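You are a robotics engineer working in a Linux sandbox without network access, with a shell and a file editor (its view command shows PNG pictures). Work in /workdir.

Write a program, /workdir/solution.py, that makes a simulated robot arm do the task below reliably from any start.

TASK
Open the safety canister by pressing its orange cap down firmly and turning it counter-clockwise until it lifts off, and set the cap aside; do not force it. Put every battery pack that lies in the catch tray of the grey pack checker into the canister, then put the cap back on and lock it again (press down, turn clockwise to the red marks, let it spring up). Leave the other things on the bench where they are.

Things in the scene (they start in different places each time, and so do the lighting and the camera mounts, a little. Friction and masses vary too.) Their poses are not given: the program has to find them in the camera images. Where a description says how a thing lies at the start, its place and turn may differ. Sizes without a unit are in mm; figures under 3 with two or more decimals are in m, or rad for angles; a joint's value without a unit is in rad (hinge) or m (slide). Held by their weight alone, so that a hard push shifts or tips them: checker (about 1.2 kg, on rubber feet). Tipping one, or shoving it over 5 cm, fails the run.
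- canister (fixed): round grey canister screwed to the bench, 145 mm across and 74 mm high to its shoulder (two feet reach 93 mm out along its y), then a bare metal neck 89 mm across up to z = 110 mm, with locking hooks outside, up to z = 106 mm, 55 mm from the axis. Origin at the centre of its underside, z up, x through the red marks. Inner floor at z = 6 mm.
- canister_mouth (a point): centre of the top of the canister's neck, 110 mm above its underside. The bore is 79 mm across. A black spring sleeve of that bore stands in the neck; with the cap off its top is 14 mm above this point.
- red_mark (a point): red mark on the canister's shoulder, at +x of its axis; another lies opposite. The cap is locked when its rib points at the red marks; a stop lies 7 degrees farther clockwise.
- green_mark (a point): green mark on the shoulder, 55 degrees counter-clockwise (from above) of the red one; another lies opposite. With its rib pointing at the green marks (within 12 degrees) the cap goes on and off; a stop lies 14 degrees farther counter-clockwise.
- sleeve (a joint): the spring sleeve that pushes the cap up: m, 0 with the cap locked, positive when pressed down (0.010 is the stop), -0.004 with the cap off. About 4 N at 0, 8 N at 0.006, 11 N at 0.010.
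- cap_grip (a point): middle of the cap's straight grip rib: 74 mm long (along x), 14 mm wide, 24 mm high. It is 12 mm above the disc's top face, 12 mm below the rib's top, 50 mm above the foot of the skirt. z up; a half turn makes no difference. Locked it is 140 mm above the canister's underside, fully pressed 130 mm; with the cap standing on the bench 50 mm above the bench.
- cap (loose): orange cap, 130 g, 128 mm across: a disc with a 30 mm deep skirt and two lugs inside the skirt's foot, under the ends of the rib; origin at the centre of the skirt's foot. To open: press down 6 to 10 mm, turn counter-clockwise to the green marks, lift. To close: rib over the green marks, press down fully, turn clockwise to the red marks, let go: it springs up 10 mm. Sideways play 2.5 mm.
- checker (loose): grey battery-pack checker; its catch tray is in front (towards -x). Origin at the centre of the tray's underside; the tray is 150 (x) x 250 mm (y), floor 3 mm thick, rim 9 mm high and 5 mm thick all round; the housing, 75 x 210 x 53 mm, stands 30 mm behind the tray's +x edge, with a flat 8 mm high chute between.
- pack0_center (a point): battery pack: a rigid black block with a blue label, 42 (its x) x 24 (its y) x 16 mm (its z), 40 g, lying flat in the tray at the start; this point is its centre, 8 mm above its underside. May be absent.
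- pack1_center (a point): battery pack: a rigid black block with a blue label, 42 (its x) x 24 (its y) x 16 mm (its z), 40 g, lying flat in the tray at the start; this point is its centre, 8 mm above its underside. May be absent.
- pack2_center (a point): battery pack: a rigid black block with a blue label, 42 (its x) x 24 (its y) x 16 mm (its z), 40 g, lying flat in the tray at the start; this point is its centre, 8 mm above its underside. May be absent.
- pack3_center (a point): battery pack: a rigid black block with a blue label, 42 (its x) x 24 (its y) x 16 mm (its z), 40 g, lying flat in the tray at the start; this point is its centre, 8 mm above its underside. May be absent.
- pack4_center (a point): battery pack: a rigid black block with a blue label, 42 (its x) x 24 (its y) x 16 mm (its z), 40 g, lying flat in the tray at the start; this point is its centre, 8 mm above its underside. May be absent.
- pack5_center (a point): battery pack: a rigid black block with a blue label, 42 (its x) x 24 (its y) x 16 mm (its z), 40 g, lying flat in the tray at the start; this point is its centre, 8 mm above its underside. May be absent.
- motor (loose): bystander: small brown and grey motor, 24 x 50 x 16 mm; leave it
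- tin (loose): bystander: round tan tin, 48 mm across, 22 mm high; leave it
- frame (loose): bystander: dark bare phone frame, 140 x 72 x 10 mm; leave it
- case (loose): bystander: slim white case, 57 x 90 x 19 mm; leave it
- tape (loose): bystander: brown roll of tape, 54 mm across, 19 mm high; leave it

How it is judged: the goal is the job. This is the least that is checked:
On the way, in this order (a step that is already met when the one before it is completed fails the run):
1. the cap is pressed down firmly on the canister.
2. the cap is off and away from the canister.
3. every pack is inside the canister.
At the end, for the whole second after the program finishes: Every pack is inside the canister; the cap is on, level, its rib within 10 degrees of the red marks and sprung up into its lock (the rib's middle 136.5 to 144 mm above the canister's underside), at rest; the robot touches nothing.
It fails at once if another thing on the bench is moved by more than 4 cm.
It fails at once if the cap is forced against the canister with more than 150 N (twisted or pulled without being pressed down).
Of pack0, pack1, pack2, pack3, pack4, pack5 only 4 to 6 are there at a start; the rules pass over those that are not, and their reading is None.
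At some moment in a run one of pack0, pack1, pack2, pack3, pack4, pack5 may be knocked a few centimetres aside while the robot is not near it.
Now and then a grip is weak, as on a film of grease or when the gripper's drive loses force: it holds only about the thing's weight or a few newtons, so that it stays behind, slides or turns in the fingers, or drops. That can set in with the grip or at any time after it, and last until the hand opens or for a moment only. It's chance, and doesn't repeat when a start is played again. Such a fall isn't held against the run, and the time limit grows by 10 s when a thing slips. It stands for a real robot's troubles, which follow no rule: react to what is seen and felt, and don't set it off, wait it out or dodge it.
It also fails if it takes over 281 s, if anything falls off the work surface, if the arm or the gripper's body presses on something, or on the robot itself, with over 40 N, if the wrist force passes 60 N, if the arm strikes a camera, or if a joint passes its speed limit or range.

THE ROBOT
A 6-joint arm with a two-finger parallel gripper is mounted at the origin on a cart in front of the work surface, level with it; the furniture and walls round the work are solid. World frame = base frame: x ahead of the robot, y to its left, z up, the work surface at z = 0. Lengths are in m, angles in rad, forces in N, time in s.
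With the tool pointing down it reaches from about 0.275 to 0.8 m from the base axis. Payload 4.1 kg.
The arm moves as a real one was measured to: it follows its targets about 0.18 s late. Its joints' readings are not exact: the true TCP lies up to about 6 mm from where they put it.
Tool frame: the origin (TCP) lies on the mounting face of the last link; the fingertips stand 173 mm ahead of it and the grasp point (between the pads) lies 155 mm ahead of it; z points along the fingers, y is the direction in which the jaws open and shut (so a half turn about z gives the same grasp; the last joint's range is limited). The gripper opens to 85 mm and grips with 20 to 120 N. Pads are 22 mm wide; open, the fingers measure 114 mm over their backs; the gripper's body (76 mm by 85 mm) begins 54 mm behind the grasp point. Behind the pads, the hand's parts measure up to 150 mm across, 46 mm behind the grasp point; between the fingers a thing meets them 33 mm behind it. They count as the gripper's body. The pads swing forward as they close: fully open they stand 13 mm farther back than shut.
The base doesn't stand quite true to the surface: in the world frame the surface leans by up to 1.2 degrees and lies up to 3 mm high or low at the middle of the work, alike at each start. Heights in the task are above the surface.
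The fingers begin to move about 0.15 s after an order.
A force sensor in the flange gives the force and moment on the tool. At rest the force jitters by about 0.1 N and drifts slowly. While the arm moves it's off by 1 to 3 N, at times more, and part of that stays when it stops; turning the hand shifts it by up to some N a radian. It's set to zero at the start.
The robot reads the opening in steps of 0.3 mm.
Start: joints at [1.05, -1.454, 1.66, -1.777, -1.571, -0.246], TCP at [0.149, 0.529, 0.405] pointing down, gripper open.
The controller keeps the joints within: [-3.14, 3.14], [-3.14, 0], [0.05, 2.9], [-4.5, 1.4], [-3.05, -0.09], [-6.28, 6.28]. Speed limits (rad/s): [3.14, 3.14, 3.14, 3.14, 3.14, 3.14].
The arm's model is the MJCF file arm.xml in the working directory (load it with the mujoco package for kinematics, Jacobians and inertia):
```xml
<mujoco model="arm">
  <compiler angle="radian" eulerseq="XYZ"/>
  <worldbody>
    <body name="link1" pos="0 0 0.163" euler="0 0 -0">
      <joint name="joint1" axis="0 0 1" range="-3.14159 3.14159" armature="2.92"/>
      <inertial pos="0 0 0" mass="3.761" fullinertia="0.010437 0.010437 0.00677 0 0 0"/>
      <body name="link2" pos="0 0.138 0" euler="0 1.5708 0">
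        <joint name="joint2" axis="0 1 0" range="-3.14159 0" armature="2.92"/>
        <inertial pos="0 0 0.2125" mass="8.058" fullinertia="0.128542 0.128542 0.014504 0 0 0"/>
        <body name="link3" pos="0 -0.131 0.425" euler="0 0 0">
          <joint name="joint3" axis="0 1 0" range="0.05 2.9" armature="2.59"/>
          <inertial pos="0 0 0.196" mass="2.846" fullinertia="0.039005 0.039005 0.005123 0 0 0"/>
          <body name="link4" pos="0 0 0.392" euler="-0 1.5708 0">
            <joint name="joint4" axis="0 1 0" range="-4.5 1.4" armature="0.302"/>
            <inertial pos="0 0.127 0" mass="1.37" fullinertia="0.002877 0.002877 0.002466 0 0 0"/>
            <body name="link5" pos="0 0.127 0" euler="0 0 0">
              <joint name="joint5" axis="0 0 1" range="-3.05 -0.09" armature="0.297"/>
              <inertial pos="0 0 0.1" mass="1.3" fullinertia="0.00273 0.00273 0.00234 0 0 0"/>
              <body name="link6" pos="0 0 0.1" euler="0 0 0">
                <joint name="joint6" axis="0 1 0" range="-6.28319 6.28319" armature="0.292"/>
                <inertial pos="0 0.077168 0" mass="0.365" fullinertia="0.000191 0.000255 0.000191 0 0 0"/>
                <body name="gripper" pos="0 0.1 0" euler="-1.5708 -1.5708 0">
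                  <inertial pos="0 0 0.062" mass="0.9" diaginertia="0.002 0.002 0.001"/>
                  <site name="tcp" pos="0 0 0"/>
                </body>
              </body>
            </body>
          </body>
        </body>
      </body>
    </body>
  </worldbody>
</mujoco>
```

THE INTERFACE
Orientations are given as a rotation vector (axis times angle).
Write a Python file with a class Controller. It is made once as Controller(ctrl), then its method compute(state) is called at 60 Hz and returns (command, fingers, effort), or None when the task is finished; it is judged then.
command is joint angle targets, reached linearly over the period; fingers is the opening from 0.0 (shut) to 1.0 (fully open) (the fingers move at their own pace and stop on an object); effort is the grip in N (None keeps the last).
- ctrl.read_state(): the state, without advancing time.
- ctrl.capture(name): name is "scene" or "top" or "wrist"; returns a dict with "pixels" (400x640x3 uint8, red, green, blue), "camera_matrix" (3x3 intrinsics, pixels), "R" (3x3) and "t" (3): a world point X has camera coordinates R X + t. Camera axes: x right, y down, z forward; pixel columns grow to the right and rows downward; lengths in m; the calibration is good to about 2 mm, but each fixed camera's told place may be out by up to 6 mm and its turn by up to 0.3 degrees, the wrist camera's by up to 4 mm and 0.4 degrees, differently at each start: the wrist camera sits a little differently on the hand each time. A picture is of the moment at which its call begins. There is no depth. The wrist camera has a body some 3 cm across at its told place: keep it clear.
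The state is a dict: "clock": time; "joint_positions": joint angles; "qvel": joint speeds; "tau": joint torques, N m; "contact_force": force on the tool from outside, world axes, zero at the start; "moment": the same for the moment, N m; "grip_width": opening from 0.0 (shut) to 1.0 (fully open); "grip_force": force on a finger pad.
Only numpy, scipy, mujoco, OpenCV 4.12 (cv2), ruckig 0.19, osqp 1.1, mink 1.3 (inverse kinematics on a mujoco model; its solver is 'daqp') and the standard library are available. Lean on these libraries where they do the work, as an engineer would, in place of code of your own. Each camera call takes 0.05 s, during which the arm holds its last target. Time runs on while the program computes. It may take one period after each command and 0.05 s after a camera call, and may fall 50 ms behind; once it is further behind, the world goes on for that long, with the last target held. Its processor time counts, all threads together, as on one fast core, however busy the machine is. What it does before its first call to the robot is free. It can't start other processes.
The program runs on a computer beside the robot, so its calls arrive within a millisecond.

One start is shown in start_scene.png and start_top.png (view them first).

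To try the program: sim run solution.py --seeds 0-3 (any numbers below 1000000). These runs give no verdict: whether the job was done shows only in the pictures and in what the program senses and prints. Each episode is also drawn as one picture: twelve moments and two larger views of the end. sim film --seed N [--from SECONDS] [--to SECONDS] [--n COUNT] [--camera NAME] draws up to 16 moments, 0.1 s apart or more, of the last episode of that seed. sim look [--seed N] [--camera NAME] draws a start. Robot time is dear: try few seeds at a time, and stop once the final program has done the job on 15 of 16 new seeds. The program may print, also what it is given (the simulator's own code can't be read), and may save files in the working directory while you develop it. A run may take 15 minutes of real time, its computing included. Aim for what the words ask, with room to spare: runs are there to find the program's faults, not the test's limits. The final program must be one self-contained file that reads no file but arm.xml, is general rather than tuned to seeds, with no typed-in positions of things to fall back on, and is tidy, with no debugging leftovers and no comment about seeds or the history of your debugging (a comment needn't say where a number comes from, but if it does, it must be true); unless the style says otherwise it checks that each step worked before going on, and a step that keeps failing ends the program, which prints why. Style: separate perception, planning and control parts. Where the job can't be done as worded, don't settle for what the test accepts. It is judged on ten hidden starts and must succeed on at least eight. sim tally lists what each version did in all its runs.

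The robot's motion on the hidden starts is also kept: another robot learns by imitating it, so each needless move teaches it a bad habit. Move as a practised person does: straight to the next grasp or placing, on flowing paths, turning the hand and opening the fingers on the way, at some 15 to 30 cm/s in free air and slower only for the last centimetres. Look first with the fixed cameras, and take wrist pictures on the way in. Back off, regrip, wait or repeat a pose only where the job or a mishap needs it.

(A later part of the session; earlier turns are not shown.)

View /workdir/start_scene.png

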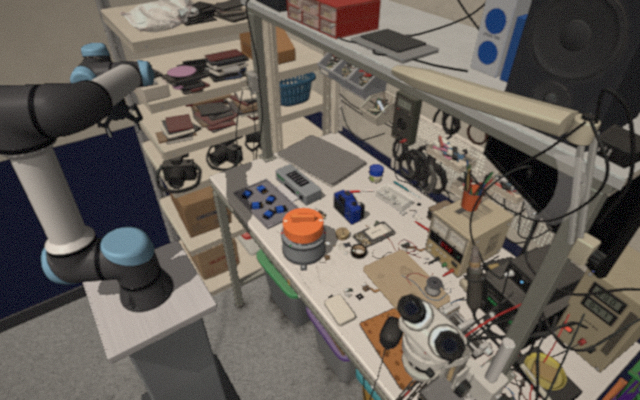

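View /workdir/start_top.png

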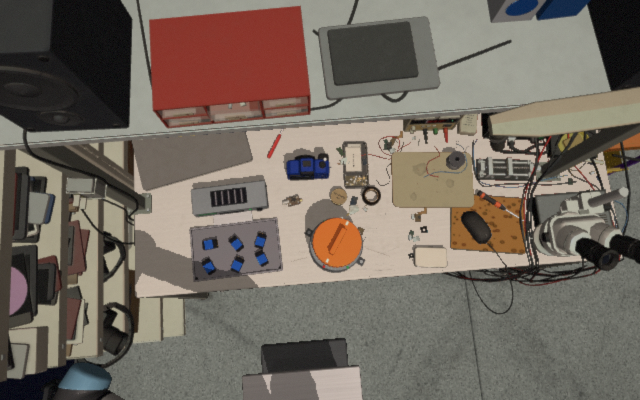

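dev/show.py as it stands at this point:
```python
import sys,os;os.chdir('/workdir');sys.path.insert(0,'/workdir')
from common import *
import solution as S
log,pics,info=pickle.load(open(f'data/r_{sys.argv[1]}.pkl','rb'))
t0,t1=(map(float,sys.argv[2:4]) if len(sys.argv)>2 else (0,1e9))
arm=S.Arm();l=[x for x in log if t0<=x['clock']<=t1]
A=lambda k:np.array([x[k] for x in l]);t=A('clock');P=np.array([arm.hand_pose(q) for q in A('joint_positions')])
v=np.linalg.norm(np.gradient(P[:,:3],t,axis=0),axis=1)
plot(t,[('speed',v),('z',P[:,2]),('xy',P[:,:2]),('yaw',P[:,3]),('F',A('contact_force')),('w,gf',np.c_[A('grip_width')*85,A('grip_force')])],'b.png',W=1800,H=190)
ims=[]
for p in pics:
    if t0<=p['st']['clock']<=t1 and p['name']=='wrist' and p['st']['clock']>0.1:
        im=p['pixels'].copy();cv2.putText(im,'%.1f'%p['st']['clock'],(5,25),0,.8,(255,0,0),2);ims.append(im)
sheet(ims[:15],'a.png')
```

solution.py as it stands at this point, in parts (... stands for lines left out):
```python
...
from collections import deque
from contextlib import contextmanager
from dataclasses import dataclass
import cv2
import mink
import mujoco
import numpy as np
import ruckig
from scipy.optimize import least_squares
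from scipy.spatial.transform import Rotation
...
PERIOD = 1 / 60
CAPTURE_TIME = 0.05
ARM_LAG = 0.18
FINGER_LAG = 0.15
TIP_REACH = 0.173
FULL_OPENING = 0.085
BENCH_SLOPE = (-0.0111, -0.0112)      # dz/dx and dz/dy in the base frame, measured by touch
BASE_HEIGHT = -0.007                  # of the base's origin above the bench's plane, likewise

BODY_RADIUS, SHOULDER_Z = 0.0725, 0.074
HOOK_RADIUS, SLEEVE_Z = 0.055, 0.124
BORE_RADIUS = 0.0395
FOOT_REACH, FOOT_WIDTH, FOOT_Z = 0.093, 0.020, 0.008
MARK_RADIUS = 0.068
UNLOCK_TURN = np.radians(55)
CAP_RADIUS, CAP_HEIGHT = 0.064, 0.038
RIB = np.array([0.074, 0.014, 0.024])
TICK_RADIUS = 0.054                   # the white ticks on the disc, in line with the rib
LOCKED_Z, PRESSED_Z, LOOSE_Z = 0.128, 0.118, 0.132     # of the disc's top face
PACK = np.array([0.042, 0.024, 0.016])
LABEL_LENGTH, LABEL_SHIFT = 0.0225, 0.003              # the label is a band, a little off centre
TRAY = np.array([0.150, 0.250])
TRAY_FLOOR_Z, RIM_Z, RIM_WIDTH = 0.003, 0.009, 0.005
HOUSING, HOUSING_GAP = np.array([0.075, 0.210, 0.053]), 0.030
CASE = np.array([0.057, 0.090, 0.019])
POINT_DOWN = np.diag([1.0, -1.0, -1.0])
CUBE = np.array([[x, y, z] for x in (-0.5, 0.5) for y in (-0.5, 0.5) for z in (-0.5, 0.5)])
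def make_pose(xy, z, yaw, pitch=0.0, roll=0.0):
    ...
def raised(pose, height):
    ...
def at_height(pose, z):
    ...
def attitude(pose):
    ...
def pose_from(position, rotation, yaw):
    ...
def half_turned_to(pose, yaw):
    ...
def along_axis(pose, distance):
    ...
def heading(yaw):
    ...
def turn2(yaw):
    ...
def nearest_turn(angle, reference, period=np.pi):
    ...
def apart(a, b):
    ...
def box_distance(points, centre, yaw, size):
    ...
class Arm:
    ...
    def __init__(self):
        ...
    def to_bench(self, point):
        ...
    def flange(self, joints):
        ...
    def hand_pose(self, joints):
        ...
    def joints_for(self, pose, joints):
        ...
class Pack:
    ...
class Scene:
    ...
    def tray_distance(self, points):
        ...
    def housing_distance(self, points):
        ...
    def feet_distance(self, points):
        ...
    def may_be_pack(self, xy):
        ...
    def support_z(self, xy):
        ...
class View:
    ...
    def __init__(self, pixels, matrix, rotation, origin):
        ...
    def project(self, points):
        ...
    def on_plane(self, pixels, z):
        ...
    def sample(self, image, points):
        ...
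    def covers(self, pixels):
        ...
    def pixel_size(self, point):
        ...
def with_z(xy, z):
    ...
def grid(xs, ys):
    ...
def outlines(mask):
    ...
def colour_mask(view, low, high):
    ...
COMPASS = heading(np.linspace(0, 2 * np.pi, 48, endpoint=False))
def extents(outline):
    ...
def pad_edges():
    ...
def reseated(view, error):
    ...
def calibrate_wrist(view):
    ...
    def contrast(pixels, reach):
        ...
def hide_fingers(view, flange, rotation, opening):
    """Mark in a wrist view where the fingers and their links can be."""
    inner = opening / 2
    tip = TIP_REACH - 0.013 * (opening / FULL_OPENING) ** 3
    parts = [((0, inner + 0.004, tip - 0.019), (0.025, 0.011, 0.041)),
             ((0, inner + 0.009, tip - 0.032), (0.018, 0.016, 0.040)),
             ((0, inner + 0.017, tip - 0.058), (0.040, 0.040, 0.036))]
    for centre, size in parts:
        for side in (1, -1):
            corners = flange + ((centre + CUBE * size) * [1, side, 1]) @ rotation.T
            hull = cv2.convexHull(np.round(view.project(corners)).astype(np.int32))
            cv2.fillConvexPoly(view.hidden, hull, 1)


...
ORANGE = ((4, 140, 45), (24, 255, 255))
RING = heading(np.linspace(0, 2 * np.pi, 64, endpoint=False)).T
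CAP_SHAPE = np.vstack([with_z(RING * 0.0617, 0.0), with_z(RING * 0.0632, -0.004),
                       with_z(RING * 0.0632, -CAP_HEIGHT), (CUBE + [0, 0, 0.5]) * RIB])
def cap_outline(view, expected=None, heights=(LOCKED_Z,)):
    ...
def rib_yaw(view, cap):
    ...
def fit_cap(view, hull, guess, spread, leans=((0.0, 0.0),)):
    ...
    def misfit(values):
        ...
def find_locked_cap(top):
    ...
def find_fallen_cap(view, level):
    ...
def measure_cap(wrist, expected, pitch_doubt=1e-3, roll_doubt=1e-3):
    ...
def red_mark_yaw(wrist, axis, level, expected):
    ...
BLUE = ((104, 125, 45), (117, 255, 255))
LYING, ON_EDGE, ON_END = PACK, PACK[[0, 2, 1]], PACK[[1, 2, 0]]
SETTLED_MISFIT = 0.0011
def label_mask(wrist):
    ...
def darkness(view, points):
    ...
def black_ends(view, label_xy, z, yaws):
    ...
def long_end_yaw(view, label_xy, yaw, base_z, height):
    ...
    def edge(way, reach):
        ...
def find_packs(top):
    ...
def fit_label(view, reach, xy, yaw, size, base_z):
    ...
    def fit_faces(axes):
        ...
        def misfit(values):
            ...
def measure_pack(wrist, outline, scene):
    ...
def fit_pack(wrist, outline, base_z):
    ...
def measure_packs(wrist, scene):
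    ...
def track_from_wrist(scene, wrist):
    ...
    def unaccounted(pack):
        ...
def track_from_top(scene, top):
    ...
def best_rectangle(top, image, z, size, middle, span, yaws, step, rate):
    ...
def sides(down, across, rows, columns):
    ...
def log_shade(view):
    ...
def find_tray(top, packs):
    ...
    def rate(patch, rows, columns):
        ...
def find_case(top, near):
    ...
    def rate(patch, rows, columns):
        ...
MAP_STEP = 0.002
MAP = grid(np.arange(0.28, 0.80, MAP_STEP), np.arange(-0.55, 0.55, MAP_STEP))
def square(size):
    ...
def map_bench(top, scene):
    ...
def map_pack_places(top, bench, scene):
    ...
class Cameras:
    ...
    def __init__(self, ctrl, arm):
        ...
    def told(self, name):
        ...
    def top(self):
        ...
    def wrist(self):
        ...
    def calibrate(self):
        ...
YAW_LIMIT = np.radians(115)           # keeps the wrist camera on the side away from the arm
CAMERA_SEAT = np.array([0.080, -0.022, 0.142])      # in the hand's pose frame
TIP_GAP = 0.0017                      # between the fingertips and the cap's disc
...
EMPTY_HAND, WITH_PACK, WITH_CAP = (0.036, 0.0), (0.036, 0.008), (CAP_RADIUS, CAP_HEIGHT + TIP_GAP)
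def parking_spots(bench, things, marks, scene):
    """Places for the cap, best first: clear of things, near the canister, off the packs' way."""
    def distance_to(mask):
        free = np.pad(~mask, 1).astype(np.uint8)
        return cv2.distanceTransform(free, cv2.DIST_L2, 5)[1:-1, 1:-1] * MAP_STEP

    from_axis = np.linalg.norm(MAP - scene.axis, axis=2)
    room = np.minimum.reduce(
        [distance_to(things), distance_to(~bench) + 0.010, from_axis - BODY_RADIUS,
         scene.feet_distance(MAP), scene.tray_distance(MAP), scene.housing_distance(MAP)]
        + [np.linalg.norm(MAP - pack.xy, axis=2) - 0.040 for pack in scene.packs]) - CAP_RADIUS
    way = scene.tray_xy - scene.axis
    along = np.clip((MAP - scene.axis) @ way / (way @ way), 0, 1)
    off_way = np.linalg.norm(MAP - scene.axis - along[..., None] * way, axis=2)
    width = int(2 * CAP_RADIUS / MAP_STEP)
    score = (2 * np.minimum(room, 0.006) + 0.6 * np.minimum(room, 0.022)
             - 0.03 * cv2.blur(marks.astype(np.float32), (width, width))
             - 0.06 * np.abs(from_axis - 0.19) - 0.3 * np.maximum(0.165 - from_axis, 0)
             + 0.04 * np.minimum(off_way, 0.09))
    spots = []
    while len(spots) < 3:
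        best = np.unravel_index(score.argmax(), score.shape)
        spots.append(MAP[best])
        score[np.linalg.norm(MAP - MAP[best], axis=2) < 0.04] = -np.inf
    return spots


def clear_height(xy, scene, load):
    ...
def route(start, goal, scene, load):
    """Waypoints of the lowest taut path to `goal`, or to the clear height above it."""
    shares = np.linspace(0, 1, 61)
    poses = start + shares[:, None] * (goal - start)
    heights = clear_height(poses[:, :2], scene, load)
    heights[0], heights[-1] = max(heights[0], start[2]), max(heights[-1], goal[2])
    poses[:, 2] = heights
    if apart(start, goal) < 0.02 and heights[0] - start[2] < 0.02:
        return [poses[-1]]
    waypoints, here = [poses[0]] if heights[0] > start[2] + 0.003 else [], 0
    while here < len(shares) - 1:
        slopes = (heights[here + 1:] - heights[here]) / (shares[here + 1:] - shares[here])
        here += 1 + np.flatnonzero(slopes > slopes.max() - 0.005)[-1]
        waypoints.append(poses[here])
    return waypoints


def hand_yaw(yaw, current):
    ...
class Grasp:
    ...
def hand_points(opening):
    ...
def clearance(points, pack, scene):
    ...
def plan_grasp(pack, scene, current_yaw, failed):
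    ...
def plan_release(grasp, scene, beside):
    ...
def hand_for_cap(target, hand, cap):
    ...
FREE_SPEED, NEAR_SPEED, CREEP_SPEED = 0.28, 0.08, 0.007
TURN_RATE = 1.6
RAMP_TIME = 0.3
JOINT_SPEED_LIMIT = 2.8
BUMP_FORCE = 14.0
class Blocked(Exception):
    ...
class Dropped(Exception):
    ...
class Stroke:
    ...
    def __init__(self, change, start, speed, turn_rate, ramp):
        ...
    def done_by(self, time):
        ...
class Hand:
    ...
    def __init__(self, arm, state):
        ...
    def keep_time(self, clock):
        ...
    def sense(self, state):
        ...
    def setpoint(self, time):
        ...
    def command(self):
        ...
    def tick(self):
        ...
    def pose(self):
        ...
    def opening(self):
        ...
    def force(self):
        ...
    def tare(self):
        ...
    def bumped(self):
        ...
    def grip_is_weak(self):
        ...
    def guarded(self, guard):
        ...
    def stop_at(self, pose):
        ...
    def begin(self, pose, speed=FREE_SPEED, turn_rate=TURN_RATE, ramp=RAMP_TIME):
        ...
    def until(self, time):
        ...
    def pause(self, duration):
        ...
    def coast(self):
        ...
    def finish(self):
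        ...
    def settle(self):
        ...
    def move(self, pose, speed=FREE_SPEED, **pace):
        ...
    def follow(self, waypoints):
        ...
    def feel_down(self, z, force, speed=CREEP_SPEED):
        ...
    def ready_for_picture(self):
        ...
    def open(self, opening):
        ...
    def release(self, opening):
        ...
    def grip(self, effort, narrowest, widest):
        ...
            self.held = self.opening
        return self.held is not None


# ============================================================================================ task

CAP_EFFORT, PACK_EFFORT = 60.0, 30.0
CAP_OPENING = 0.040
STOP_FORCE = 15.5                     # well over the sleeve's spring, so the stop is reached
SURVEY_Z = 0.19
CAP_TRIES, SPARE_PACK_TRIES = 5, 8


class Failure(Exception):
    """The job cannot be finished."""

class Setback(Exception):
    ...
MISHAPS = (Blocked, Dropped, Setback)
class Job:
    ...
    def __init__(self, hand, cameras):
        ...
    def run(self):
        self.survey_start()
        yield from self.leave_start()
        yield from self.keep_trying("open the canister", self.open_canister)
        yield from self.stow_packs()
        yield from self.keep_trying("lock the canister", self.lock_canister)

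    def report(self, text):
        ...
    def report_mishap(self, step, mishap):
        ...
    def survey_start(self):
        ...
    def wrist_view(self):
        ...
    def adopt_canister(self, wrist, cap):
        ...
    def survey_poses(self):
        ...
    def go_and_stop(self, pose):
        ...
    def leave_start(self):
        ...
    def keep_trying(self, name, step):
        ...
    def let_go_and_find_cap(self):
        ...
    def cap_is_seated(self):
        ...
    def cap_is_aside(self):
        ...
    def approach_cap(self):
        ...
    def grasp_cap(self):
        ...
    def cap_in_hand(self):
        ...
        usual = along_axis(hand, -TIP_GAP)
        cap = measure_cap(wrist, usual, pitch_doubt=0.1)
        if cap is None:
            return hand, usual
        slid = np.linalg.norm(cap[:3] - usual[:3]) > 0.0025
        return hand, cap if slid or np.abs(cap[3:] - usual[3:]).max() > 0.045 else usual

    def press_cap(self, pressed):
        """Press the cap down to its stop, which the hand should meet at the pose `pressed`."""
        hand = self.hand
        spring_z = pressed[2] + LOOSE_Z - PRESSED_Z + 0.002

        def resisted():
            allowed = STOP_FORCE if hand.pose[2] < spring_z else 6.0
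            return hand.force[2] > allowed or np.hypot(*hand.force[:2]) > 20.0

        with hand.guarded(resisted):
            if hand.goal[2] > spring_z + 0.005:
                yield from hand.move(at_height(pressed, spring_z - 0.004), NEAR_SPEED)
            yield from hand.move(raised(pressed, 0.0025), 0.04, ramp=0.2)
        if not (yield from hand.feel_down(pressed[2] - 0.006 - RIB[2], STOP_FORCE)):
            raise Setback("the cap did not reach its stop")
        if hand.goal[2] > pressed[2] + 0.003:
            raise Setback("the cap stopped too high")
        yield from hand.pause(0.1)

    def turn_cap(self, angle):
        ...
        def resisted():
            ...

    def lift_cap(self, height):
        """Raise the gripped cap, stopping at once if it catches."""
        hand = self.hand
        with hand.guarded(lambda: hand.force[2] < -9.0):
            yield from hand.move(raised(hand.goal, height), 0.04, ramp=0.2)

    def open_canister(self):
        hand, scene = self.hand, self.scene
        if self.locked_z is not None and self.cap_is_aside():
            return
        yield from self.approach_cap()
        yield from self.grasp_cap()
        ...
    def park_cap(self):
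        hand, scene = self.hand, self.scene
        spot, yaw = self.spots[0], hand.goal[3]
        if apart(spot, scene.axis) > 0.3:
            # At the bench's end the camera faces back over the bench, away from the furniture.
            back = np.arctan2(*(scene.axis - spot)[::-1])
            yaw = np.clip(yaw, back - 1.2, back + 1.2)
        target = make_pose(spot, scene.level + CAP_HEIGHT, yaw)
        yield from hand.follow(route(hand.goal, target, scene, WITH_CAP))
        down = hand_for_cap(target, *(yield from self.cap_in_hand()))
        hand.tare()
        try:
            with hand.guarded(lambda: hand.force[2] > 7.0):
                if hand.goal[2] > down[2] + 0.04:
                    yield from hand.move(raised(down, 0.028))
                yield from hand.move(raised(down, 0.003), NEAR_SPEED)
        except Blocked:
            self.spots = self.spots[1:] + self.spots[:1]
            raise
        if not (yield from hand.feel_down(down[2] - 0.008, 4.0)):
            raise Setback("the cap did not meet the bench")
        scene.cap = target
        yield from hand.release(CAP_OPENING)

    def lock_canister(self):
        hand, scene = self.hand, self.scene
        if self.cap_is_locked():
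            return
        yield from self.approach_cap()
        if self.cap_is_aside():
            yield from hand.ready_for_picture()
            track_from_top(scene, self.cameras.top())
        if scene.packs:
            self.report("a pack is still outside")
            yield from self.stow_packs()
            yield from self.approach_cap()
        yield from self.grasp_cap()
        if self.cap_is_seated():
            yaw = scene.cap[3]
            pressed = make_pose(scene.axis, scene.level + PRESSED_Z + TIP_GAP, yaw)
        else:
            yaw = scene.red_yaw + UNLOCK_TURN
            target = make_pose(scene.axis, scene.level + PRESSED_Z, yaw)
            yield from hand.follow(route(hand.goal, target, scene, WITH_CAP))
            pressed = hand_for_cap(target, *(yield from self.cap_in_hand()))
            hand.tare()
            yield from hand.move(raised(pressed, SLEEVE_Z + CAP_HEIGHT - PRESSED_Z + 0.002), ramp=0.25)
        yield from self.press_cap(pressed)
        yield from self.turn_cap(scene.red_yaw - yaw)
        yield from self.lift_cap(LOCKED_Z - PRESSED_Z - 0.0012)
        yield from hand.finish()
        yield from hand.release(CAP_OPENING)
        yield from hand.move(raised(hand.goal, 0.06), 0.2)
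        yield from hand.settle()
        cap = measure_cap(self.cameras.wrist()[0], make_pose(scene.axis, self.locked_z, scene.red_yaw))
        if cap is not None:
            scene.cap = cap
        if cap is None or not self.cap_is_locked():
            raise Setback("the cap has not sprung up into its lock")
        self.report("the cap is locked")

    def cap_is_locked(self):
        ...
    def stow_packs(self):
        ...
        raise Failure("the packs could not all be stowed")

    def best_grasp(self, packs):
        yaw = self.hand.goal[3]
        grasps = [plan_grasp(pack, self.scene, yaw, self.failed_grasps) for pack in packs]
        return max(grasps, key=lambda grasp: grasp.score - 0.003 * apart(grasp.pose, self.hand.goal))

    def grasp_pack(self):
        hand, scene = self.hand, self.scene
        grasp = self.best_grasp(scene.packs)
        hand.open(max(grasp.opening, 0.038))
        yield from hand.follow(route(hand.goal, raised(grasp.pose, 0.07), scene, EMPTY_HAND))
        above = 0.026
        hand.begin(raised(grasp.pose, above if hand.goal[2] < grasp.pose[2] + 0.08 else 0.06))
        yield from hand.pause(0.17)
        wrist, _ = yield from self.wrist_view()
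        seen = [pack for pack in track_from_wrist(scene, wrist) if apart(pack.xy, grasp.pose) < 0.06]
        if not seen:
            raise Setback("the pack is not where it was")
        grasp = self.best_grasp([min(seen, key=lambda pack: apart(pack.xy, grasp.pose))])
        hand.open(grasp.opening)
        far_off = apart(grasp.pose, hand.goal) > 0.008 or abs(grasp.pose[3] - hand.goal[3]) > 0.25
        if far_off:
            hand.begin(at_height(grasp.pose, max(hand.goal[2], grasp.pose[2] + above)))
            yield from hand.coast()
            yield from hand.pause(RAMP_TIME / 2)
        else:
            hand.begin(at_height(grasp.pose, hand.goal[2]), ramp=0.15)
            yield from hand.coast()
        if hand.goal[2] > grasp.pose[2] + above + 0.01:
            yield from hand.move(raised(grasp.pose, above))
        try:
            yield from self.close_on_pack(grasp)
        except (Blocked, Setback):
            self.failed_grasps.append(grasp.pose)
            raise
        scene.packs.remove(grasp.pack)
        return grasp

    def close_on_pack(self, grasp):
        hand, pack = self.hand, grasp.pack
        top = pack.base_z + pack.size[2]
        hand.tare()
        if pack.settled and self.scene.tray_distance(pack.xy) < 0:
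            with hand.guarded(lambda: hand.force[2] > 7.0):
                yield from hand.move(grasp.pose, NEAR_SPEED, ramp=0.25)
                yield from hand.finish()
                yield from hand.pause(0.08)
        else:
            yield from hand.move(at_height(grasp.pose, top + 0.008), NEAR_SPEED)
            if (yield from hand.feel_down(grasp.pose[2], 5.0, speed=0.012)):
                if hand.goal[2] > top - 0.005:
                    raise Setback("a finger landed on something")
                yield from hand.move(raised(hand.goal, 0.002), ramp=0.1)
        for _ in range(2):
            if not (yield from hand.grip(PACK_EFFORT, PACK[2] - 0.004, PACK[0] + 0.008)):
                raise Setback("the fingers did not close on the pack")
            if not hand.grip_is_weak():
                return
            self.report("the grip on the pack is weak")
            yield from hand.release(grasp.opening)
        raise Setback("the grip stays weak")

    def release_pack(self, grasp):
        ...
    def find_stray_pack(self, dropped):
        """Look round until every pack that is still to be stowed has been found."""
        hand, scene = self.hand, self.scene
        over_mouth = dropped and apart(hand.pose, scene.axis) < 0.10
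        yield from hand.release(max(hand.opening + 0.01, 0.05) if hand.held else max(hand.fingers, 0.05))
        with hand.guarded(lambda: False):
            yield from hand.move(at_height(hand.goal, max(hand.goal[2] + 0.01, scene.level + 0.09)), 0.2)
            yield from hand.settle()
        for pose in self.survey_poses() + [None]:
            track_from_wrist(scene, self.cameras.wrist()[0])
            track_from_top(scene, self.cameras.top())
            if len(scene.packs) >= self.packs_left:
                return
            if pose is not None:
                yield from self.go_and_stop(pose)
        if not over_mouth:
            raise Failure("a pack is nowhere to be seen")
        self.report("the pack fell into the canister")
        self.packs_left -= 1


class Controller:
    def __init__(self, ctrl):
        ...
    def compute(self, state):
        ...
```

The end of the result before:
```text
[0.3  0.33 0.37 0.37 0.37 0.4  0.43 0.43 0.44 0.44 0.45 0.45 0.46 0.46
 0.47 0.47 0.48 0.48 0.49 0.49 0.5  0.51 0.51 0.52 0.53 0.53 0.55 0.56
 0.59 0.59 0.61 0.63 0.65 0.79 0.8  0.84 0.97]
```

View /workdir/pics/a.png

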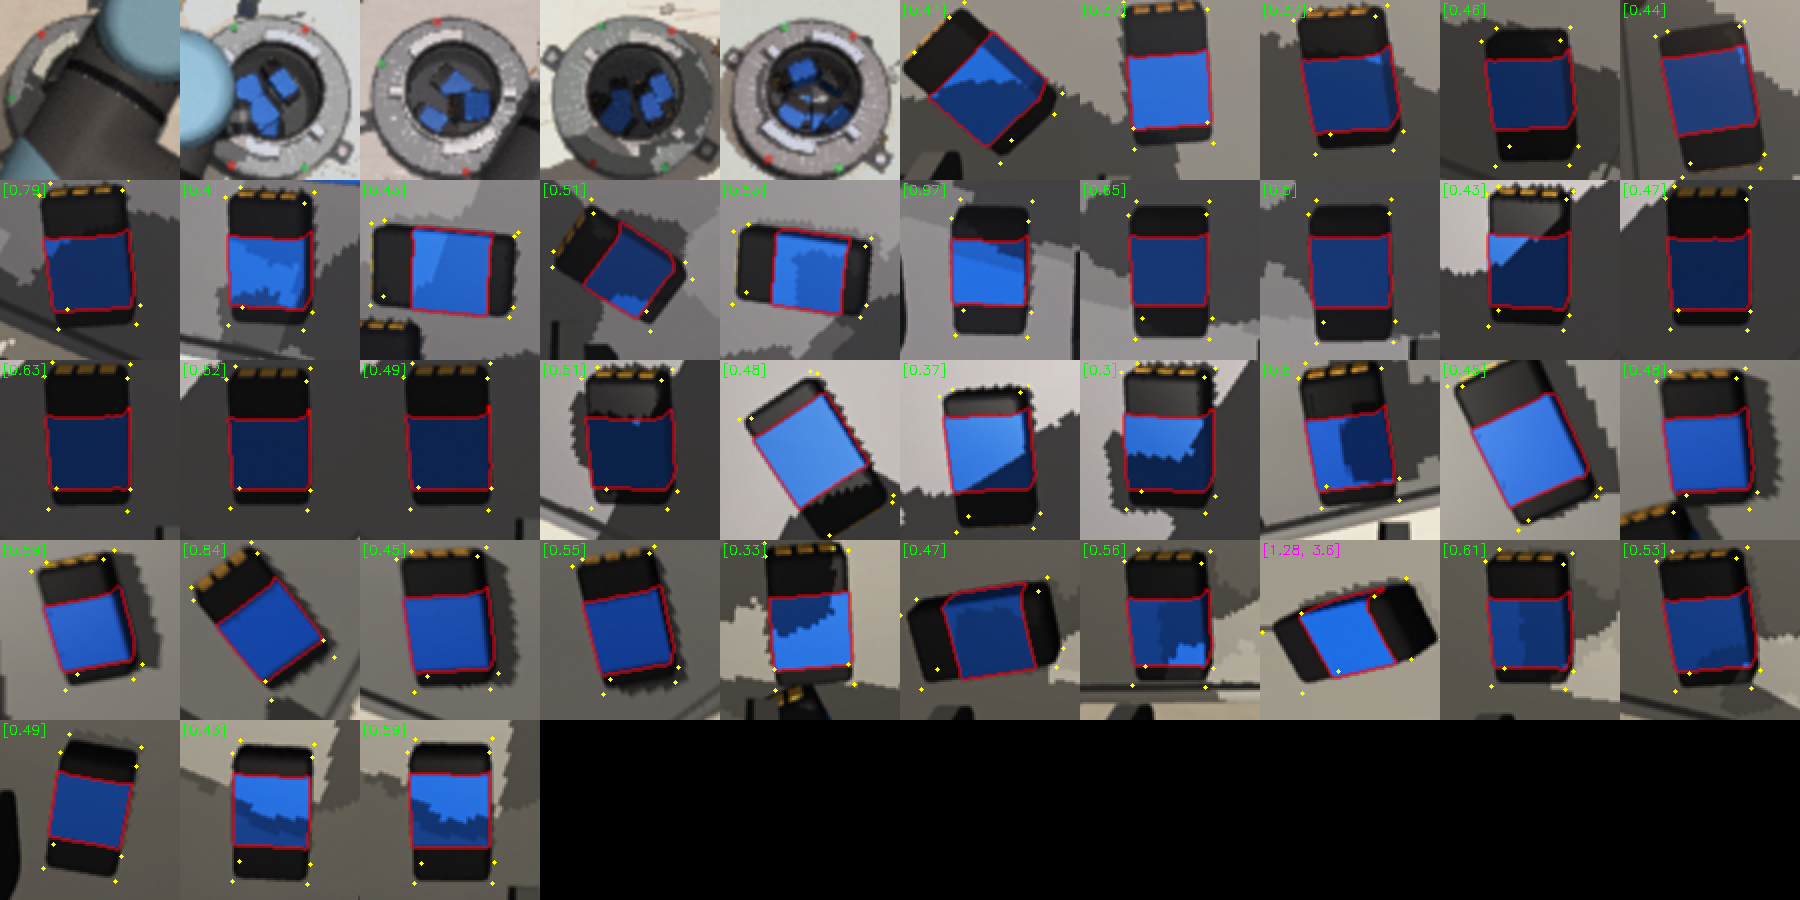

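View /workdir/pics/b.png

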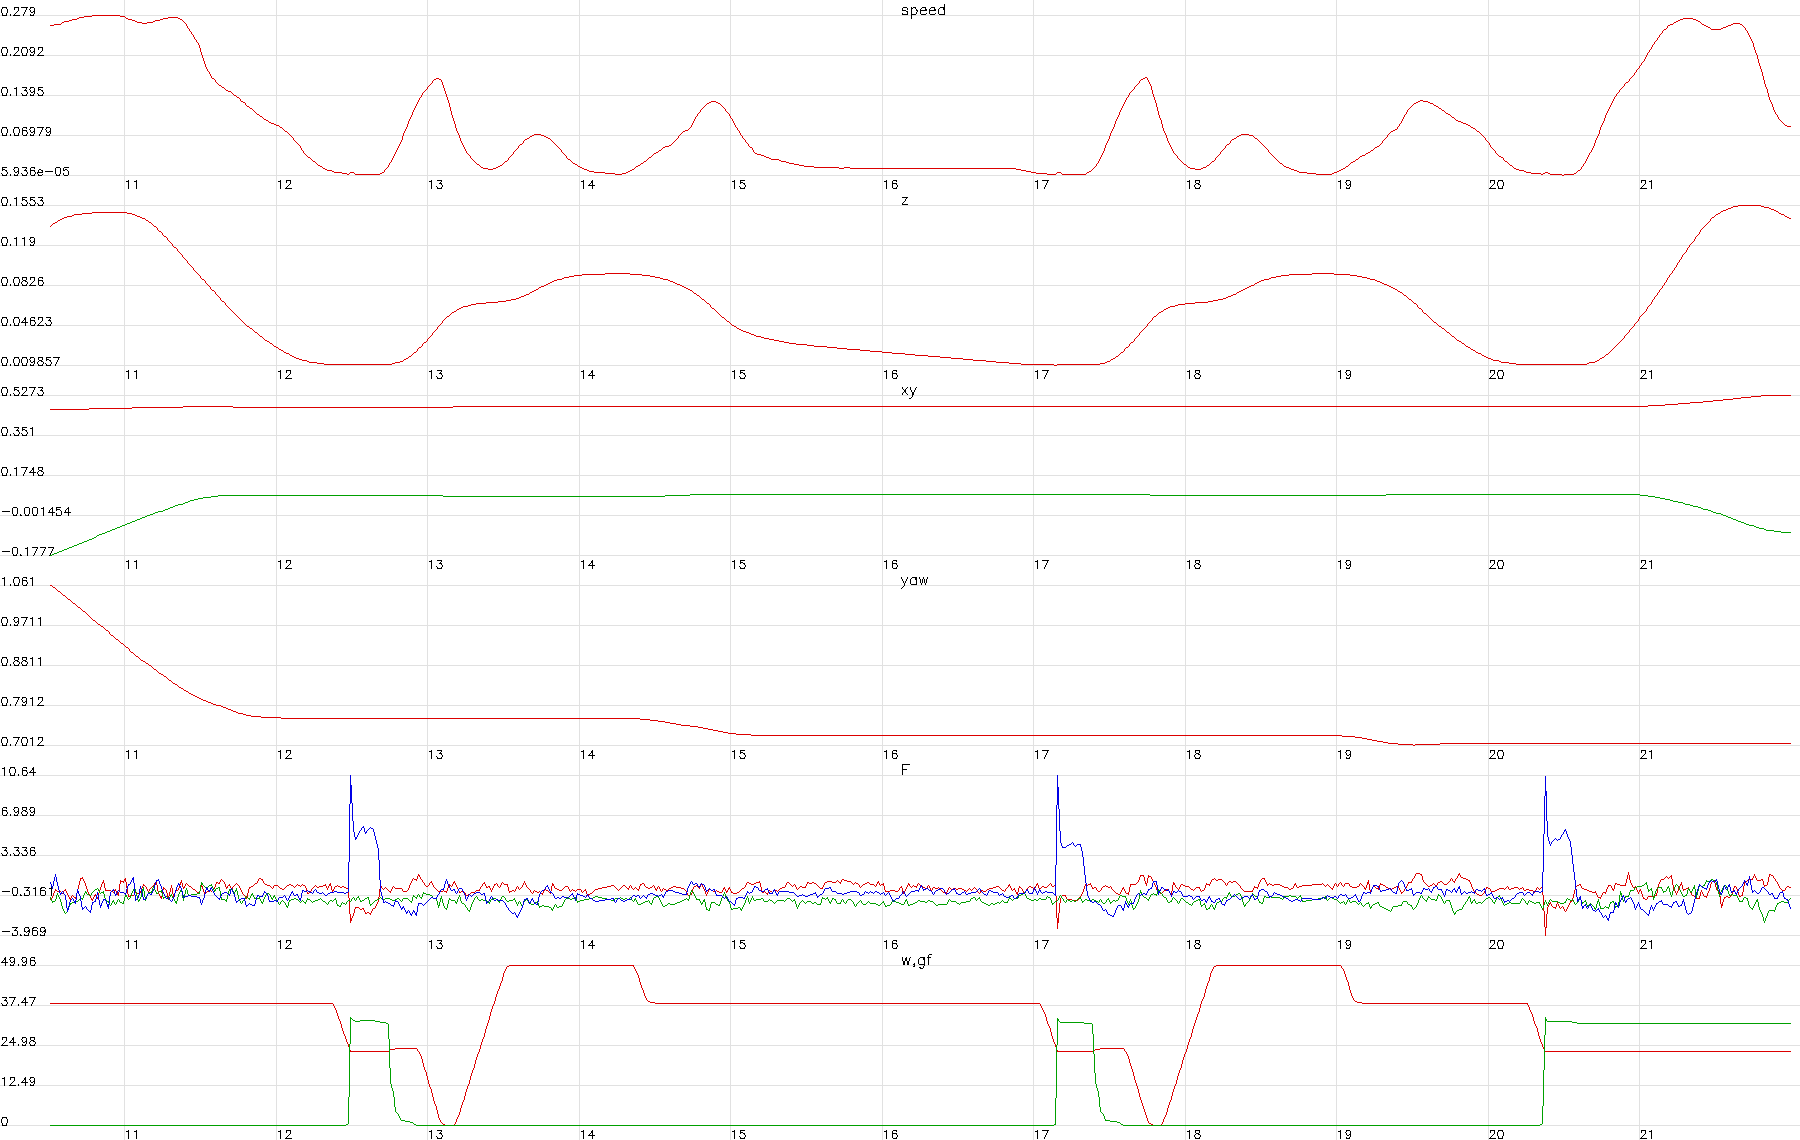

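```bash
cd /workdir/dev; python show.py 2188075 30 42; cp ../pics/a.png ../pics/c.png; python show.py 2187958 40 52
```

View /workdir/pics/c.png

View /workdir/pics/a.png

View /workdir/pics/b.png

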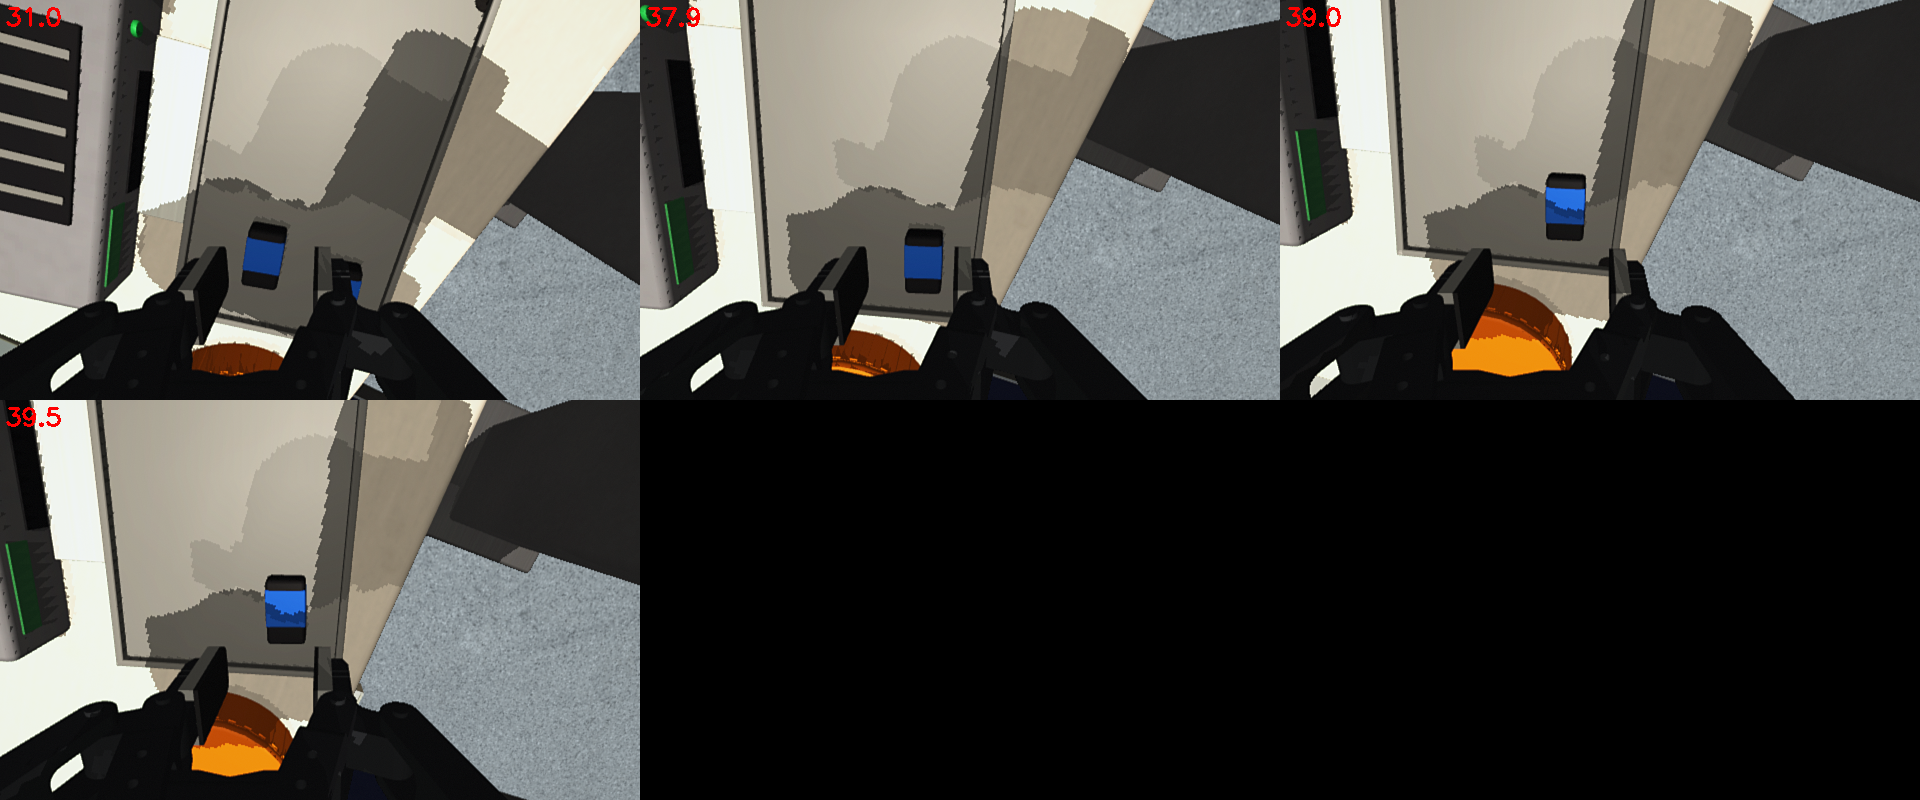

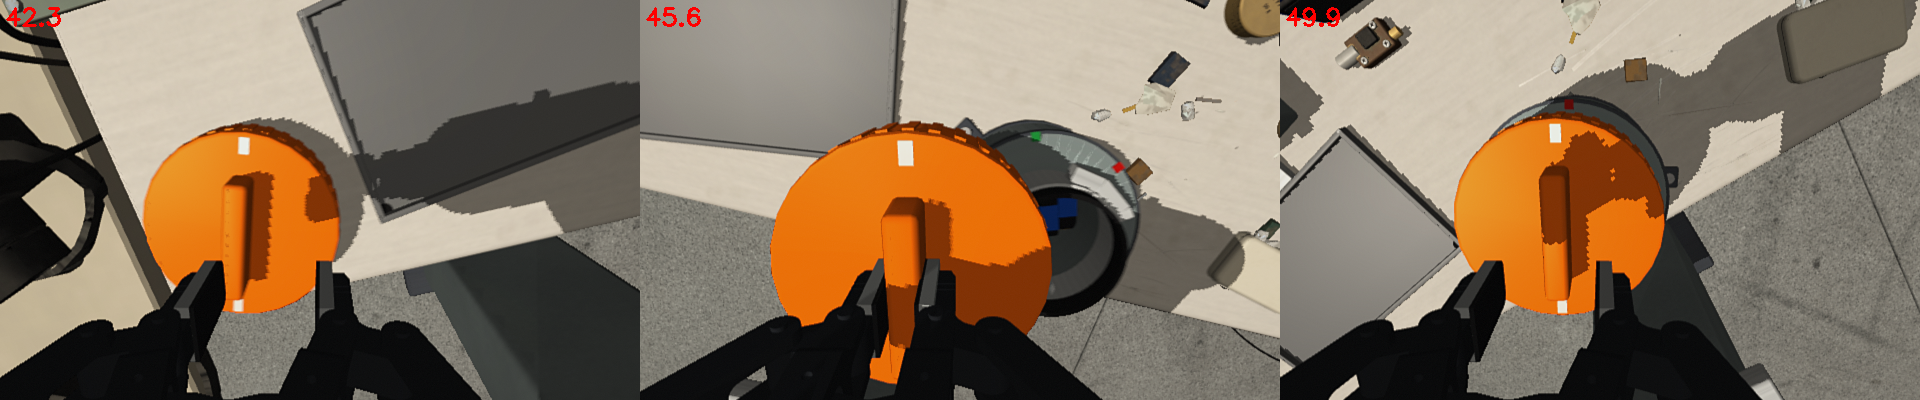

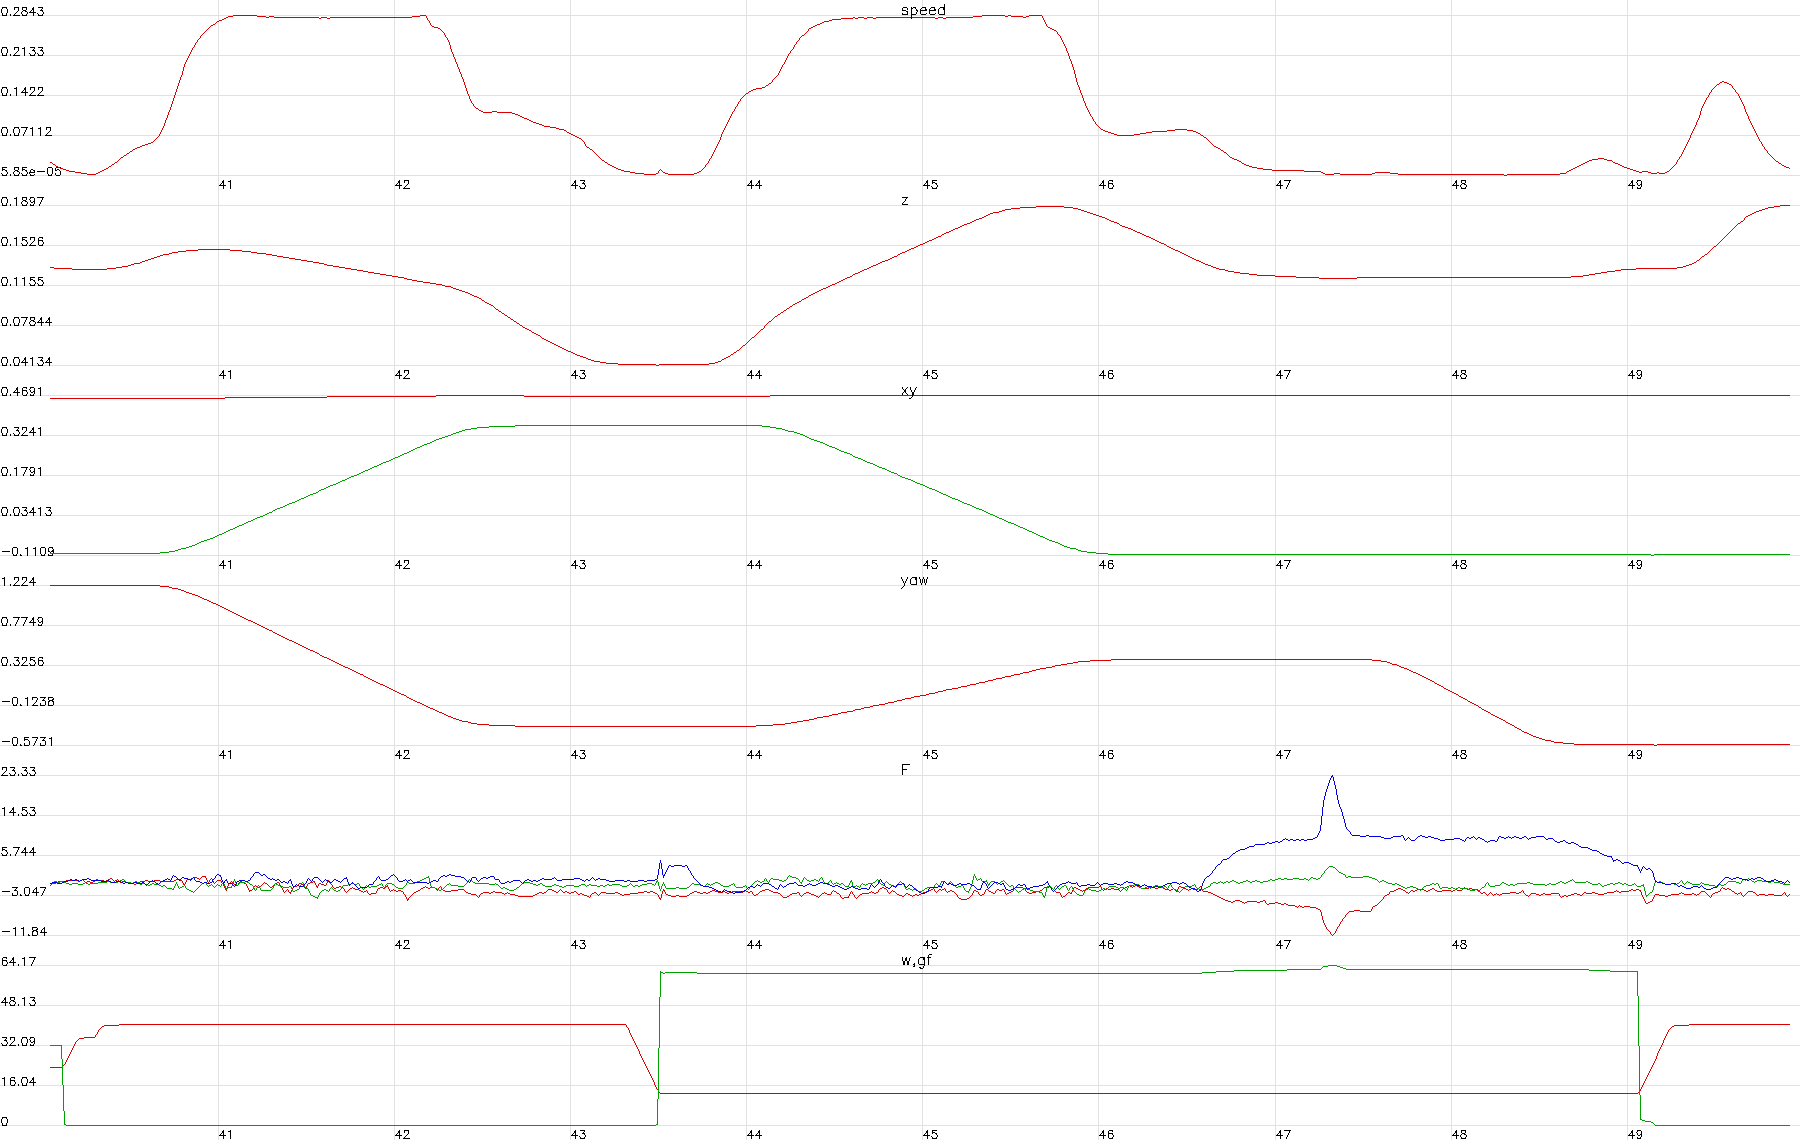

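```bash
cd /workdir; python - <<'E'
s=open('solution.py').read()
def rep(a,b):
    global s
    assert s.count(a)==1,(s.count(a),a); s=s.replace(a,b)
rep("BASE_HEIGHT = -0.007 ","BASE_HEIGHT = -0.0096")
rep("2 * np.minimum(room, 0.006) + 0.6","3 * np.minimum(room, 0.005) + 0.6");rep("- 0.06 * np.abs(from_axis","- 0.07 * np.abs(from_axis")
rep("PRESSED_Z - 0.0012)","PRESSED_Z - 0.0004)")
rep("(0.040, 0.040, 0.036))]","(0.040, 0.038, 0.036))]");rep("((0, inner + 0.017, tip - 0.058)","((0, inner + 0.018, tip - 0.058)")
a=s.index("    def grasp_pack(self)");b=s.index("    def close_on_pack")
s=s[:a]+'''    def grasp_pack(self):
        """Go to the easiest pack, measure it on the way down, and grip it."""
        hand, scene = self.hand, self.scene
        grasp = self.best_grasp(scene.packs)
        hand.open(max(grasp.opening, grasp.width + 0.014))
        yield from hand.follow(route(hand.goal, raised(grasp.pose, 0.07), scene, EMPTY_HAND))
        hand.begin(at_height(grasp.pose, max(grasp.pose[2] + PACK_HOVER, hand.goal[2] - 0.06)))
        grasp = self.best_grasp([(yield from self.sight_pack(grasp.pose))])
        hand.open(grasp.opening)
        far_off = apart(grasp.pose, hand.goal) > 0.008 or abs(grasp.pose[3] - hand.goal[3]) > 0.25
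        hand.begin(at_height(grasp.pose, max(hand.goal[2], grasp.pose[2] + PACK_HOVER)),
                   ramp=RAMP_TIME if far_off else 0.15)
        yield from hand.coast()
        if far_off:
            yield from hand.pause(RAMP_TIME / 2)
        if hand.goal[2] > grasp.pose[2] + PACK_HOVER + 0.01:
            yield from hand.move(raised(grasp.pose, PACK_HOVER))
        try:
            yield from self.close_on_pack(grasp)
        except (Blocked, Setback):
            self.failed_grasps.append(grasp.pose)
            raise
        scene.packs.remove(grasp.pack)
        return grasp

    def sight_pack(self, pose):
        """The pack near `pose`, from a wrist picture taken once it is clear of the fingers."""
        hand = self.hand
        deadline = hand.time + 0.4
        yield from hand.pause(0.17)
        while (pose - hand.pose)[:2] @ heading(pose[3]) < -0.015 and hand.time < deadline:
            yield from hand.tick()
        for _ in range(2):
            wrist, _ = yield from self.wrist_view()
            seen = [pack for pack in track_from_wrist(self.scene, wrist) if apart(pack.xy, pose) < 0.06]
            if seen:
                return min(seen, key=lambda pack: apart(pack.xy, pose))
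        raise Setback("the pack is not where it was")

'''+s[b:]
rep("CAP_OPENING = 0.040\n","CAP_OPENING = 0.040\nPACK_HOVER = 0.026                    # above its grasp, where the hand is lined up with a pack\n")
rep('''        yield from hand.release(max(hand.opening + 0.01, 0.05) if hand.held else max(hand.fingers, 0.05))
        with hand.guarded(lambda: False):
            yield from hand.move(at_height(hand.goal, max(hand.goal[2] + 0.01, scene.level + 0.09)), 0.2)
            yield from hand.settle()
''','''        if hand.held is not None:
            yield from hand.release(hand.opening + 0.012)
        hand.open(max(hand.fingers, PACK[1] + 0.014))
        with hand.guarded(lambda: False):
            yield from hand.move(at_height(hand.goal, max(hand.goal[2], scene.level + 0.077)), 0.2)
            yield from hand.settle()
''')
rep('''    if apart(start, goal) < 0.02 and heights[0] - start[2] < 0.02:
        return [poses[-1]]
''','''    if apart(start, goal) < 0.02 and heights[0] - start[2] < 0.02:
        return [poses[-1]] if np.abs(poses[-1] - start)[2:].max() > 0.03 else []
''')
rep('''        yield from hand.follow(route(hand.goal, target, scene, WITH_CAP))
        down = hand_for_cap(target, *(yield from self.cap_in_hand()))
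        hand.tare()
''','''        down = yield from self.carry_cap(target)
''')
rep('''            yield from hand.follow(route(hand.goal, target, scene, WITH_CAP))
            pressed = hand_for_cap(target, *(yield from self.cap_in_hand()))
            hand.tare()
''','''            pressed = yield from self.carry_cap(target)
''')
rep('''    def press_cap(''','''    def carry_cap(self, target):
        """Carry the cap to above `target`; returns the hand's pose that will bring it there."""
        hand, start = self.hand, self.hand.goal

        def weak_at_lift_off():
            return hand.grip_is_weak() and apart(hand.setpoint(hand.time), start) < 0.002

        try:
            with hand.guarded(lambda: hand.bumped() or weak_at_lift_off()):
                yield from hand.follow(route(start, target, self.scene, WITH_CAP))
        except Blocked:
            if not hand.grip_is_weak():
                raise
            yield from hand.move(at_height(hand.goal, min(hand.goal[2], start[2] + 0.004)), NEAR_SPEED)
            yield from hand.finish()
            raise Setback("the grip on the rib is weak") from None
        poses = yield from self.cap_in_hand()
        hand.tare()
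        return hand_for_cap(target, *poses)

    def press_cap(''')
open('solution.py','w').write(s)
E
cat > dev/inj_cap.py <<'E'

_C2=Controller
class Controller(_C2):
    def __init__(s,ctrl):
        super().__init__(ctrl);r=np.random.default_rng();s.plan={'open_canister':r.uniform(.2,.9),'lock_canister':r.uniform(.2,.95)};s.until=-1;s.start=None
    def compute(s,st):
        r=super().compute(st)
        if r is None: return r
        tag=s.log[-1]['tag'];h=s.hand;sc=s.job.scene
        for k in list(s.plan):
            if k in tag and 'carry_cap' in tag:
                u=apart(h.pose,sc.axis)/apart(s.job.spots[0],sc.axis)
                if (u>s.plan[k]-.2 and h.pose[2]>.17) if k[0]=='o' else (u<s.plan[k]-.1):
                    print('   INJECT',k,round(st['clock'],1),'d %.0f z %.0f'%(apart(h.pose,sc.axis)*1e3,h.pose[2]*1e3));del s.plan[k];s.until=st['clock']+.12
        if st['clock']<s.until: return r[0],.22,r[2]
        return r
_ff=find_fallen_cap
def find_fallen_cap(v,l):
    c=_ff(v,l);print('   fallen',None if c is None else (c*1e3).round());return c
E
python dev/mk.py dev/inj_cap.py; sim run dev/rec.py --seeds 6-9
```

```text
seed 6: stopped at 15.54 s: the arm or the gripper's body pressed on something with over 40 N (gripper body on microscope_c4) (15.54 s, 0.16 s of it while the program computed)
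  peaks (forces smoothed over 0.04 s; joint_speed as a share of its limit): {'wrist_N': 41.39, 'joint_speed': 0.65}
  printed:
       0.0 s  6 packs lie in the tray
       feel True from 122.1 moved 2.4
       INJECT open_canister 7.5 d 47 z 184
       7.9 s  could not open the canister: dropped
       fallen None
       fallen None
       fallen None
       fallen [ 502. -372.  103. 1297. -266. -403.]
      13.4 s  could not open the canister: the wrist camera does not show the cap where it should be
       fallen None
seed 7: stopped at 57.10 s: the arm or the gripper's body pressed on something with over 40 N (gripper body/arm wrist3 on microscope_c4) (57.1 s, 0.21 s of it while the program computed)
  peaks (forces smoothed over 0.04 s; joint_speed as a share of its limit): {'wrist_N': 74.68, 'joint_speed': 0.38}
  printed:
       0.0 s  6 packs lie in the tray
       feel True from 122.6 moved 2.4
       7.7 s  could not open the canister: the grip on the rib is weak
       fallen [ 502. -220.  132. 1058.    0.   -0.]
       INJECT open_canister 11.6 d 121 z 179
      12.0 s  could not open the canister: dropped
       fallen [ 476.  -87.   42. 1046.   27.  -65.]
       feel True from 43.1 moved 2.5
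      17.7 s  the cap is off and set aside
      50.5 s  every pack is in the canister
       INJECT lock_canister 54.1 d 123 z 177
      54.4 s  could not lock the canister: dropped
       fallen [  559.  -838.  -270.  1522.  -665. -1152.]
      57.1 s  could not lock the canister: blocked
seed 8: ran (17.08 s, 0.17 s of it while the program computed)
  peaks (forces smoothed over 0.04 s; joint_speed as a share of its limit): {'wrist_N': 20.81, 'joint_speed': 0.52}
  printed:
       0.0 s  6 packs lie in the tray
       feel True from 122.0 moved 2.4
       INJECT open_canister 7.1 d 18 z 179
       7.5 s  could not open the canister: dropped
       fallen None
       fallen None
       fallen None
       fallen None
       fallen None
       fallen None
      15.8 s  giving up: the cap is lost or does not lie with its rib up
    rec 2190717
    level -0.2 shift [ 3.5 -1.4] cap dz 0.0 dyaw -0.5 dxy 0.0
seed 9: ran (17.65 s, 0.15 s of it while the program computed)
  peaks (forces smoothed over 0.04 s; joint_speed as a share of its limit): {'wrist_N': 20.29, 'joint_speed': 0.35}
  printed:
       0.0 s  6 packs lie in the tray
       feel True from 121.6 moved 2.4
       INJECT open_canister 7.6 d 31 z 182
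       8.0 s  could not open the canister: dropped
       fallen None
       fallen None
       fallen None
       fallen None
       fallen None
       fallen None
      16.4 s  giving up: the cap is lost or does not lie with its rib up
    rec 2190633
    level -0.6 shift [-3.6 -7.1] cap dz 0.0 dyaw -0.9 dxy 0.0
seed 6 drawn, picture: /workdir/pics/film_48_6.png
seed 7 drawn, picture: /workdir/pics/film_48_7.png
seed 8 drawn, picture: /workdir/pics/film_48_8.png
seed 9 drawn, picture: /workdir/pics/film_48_9.png
4 run
```

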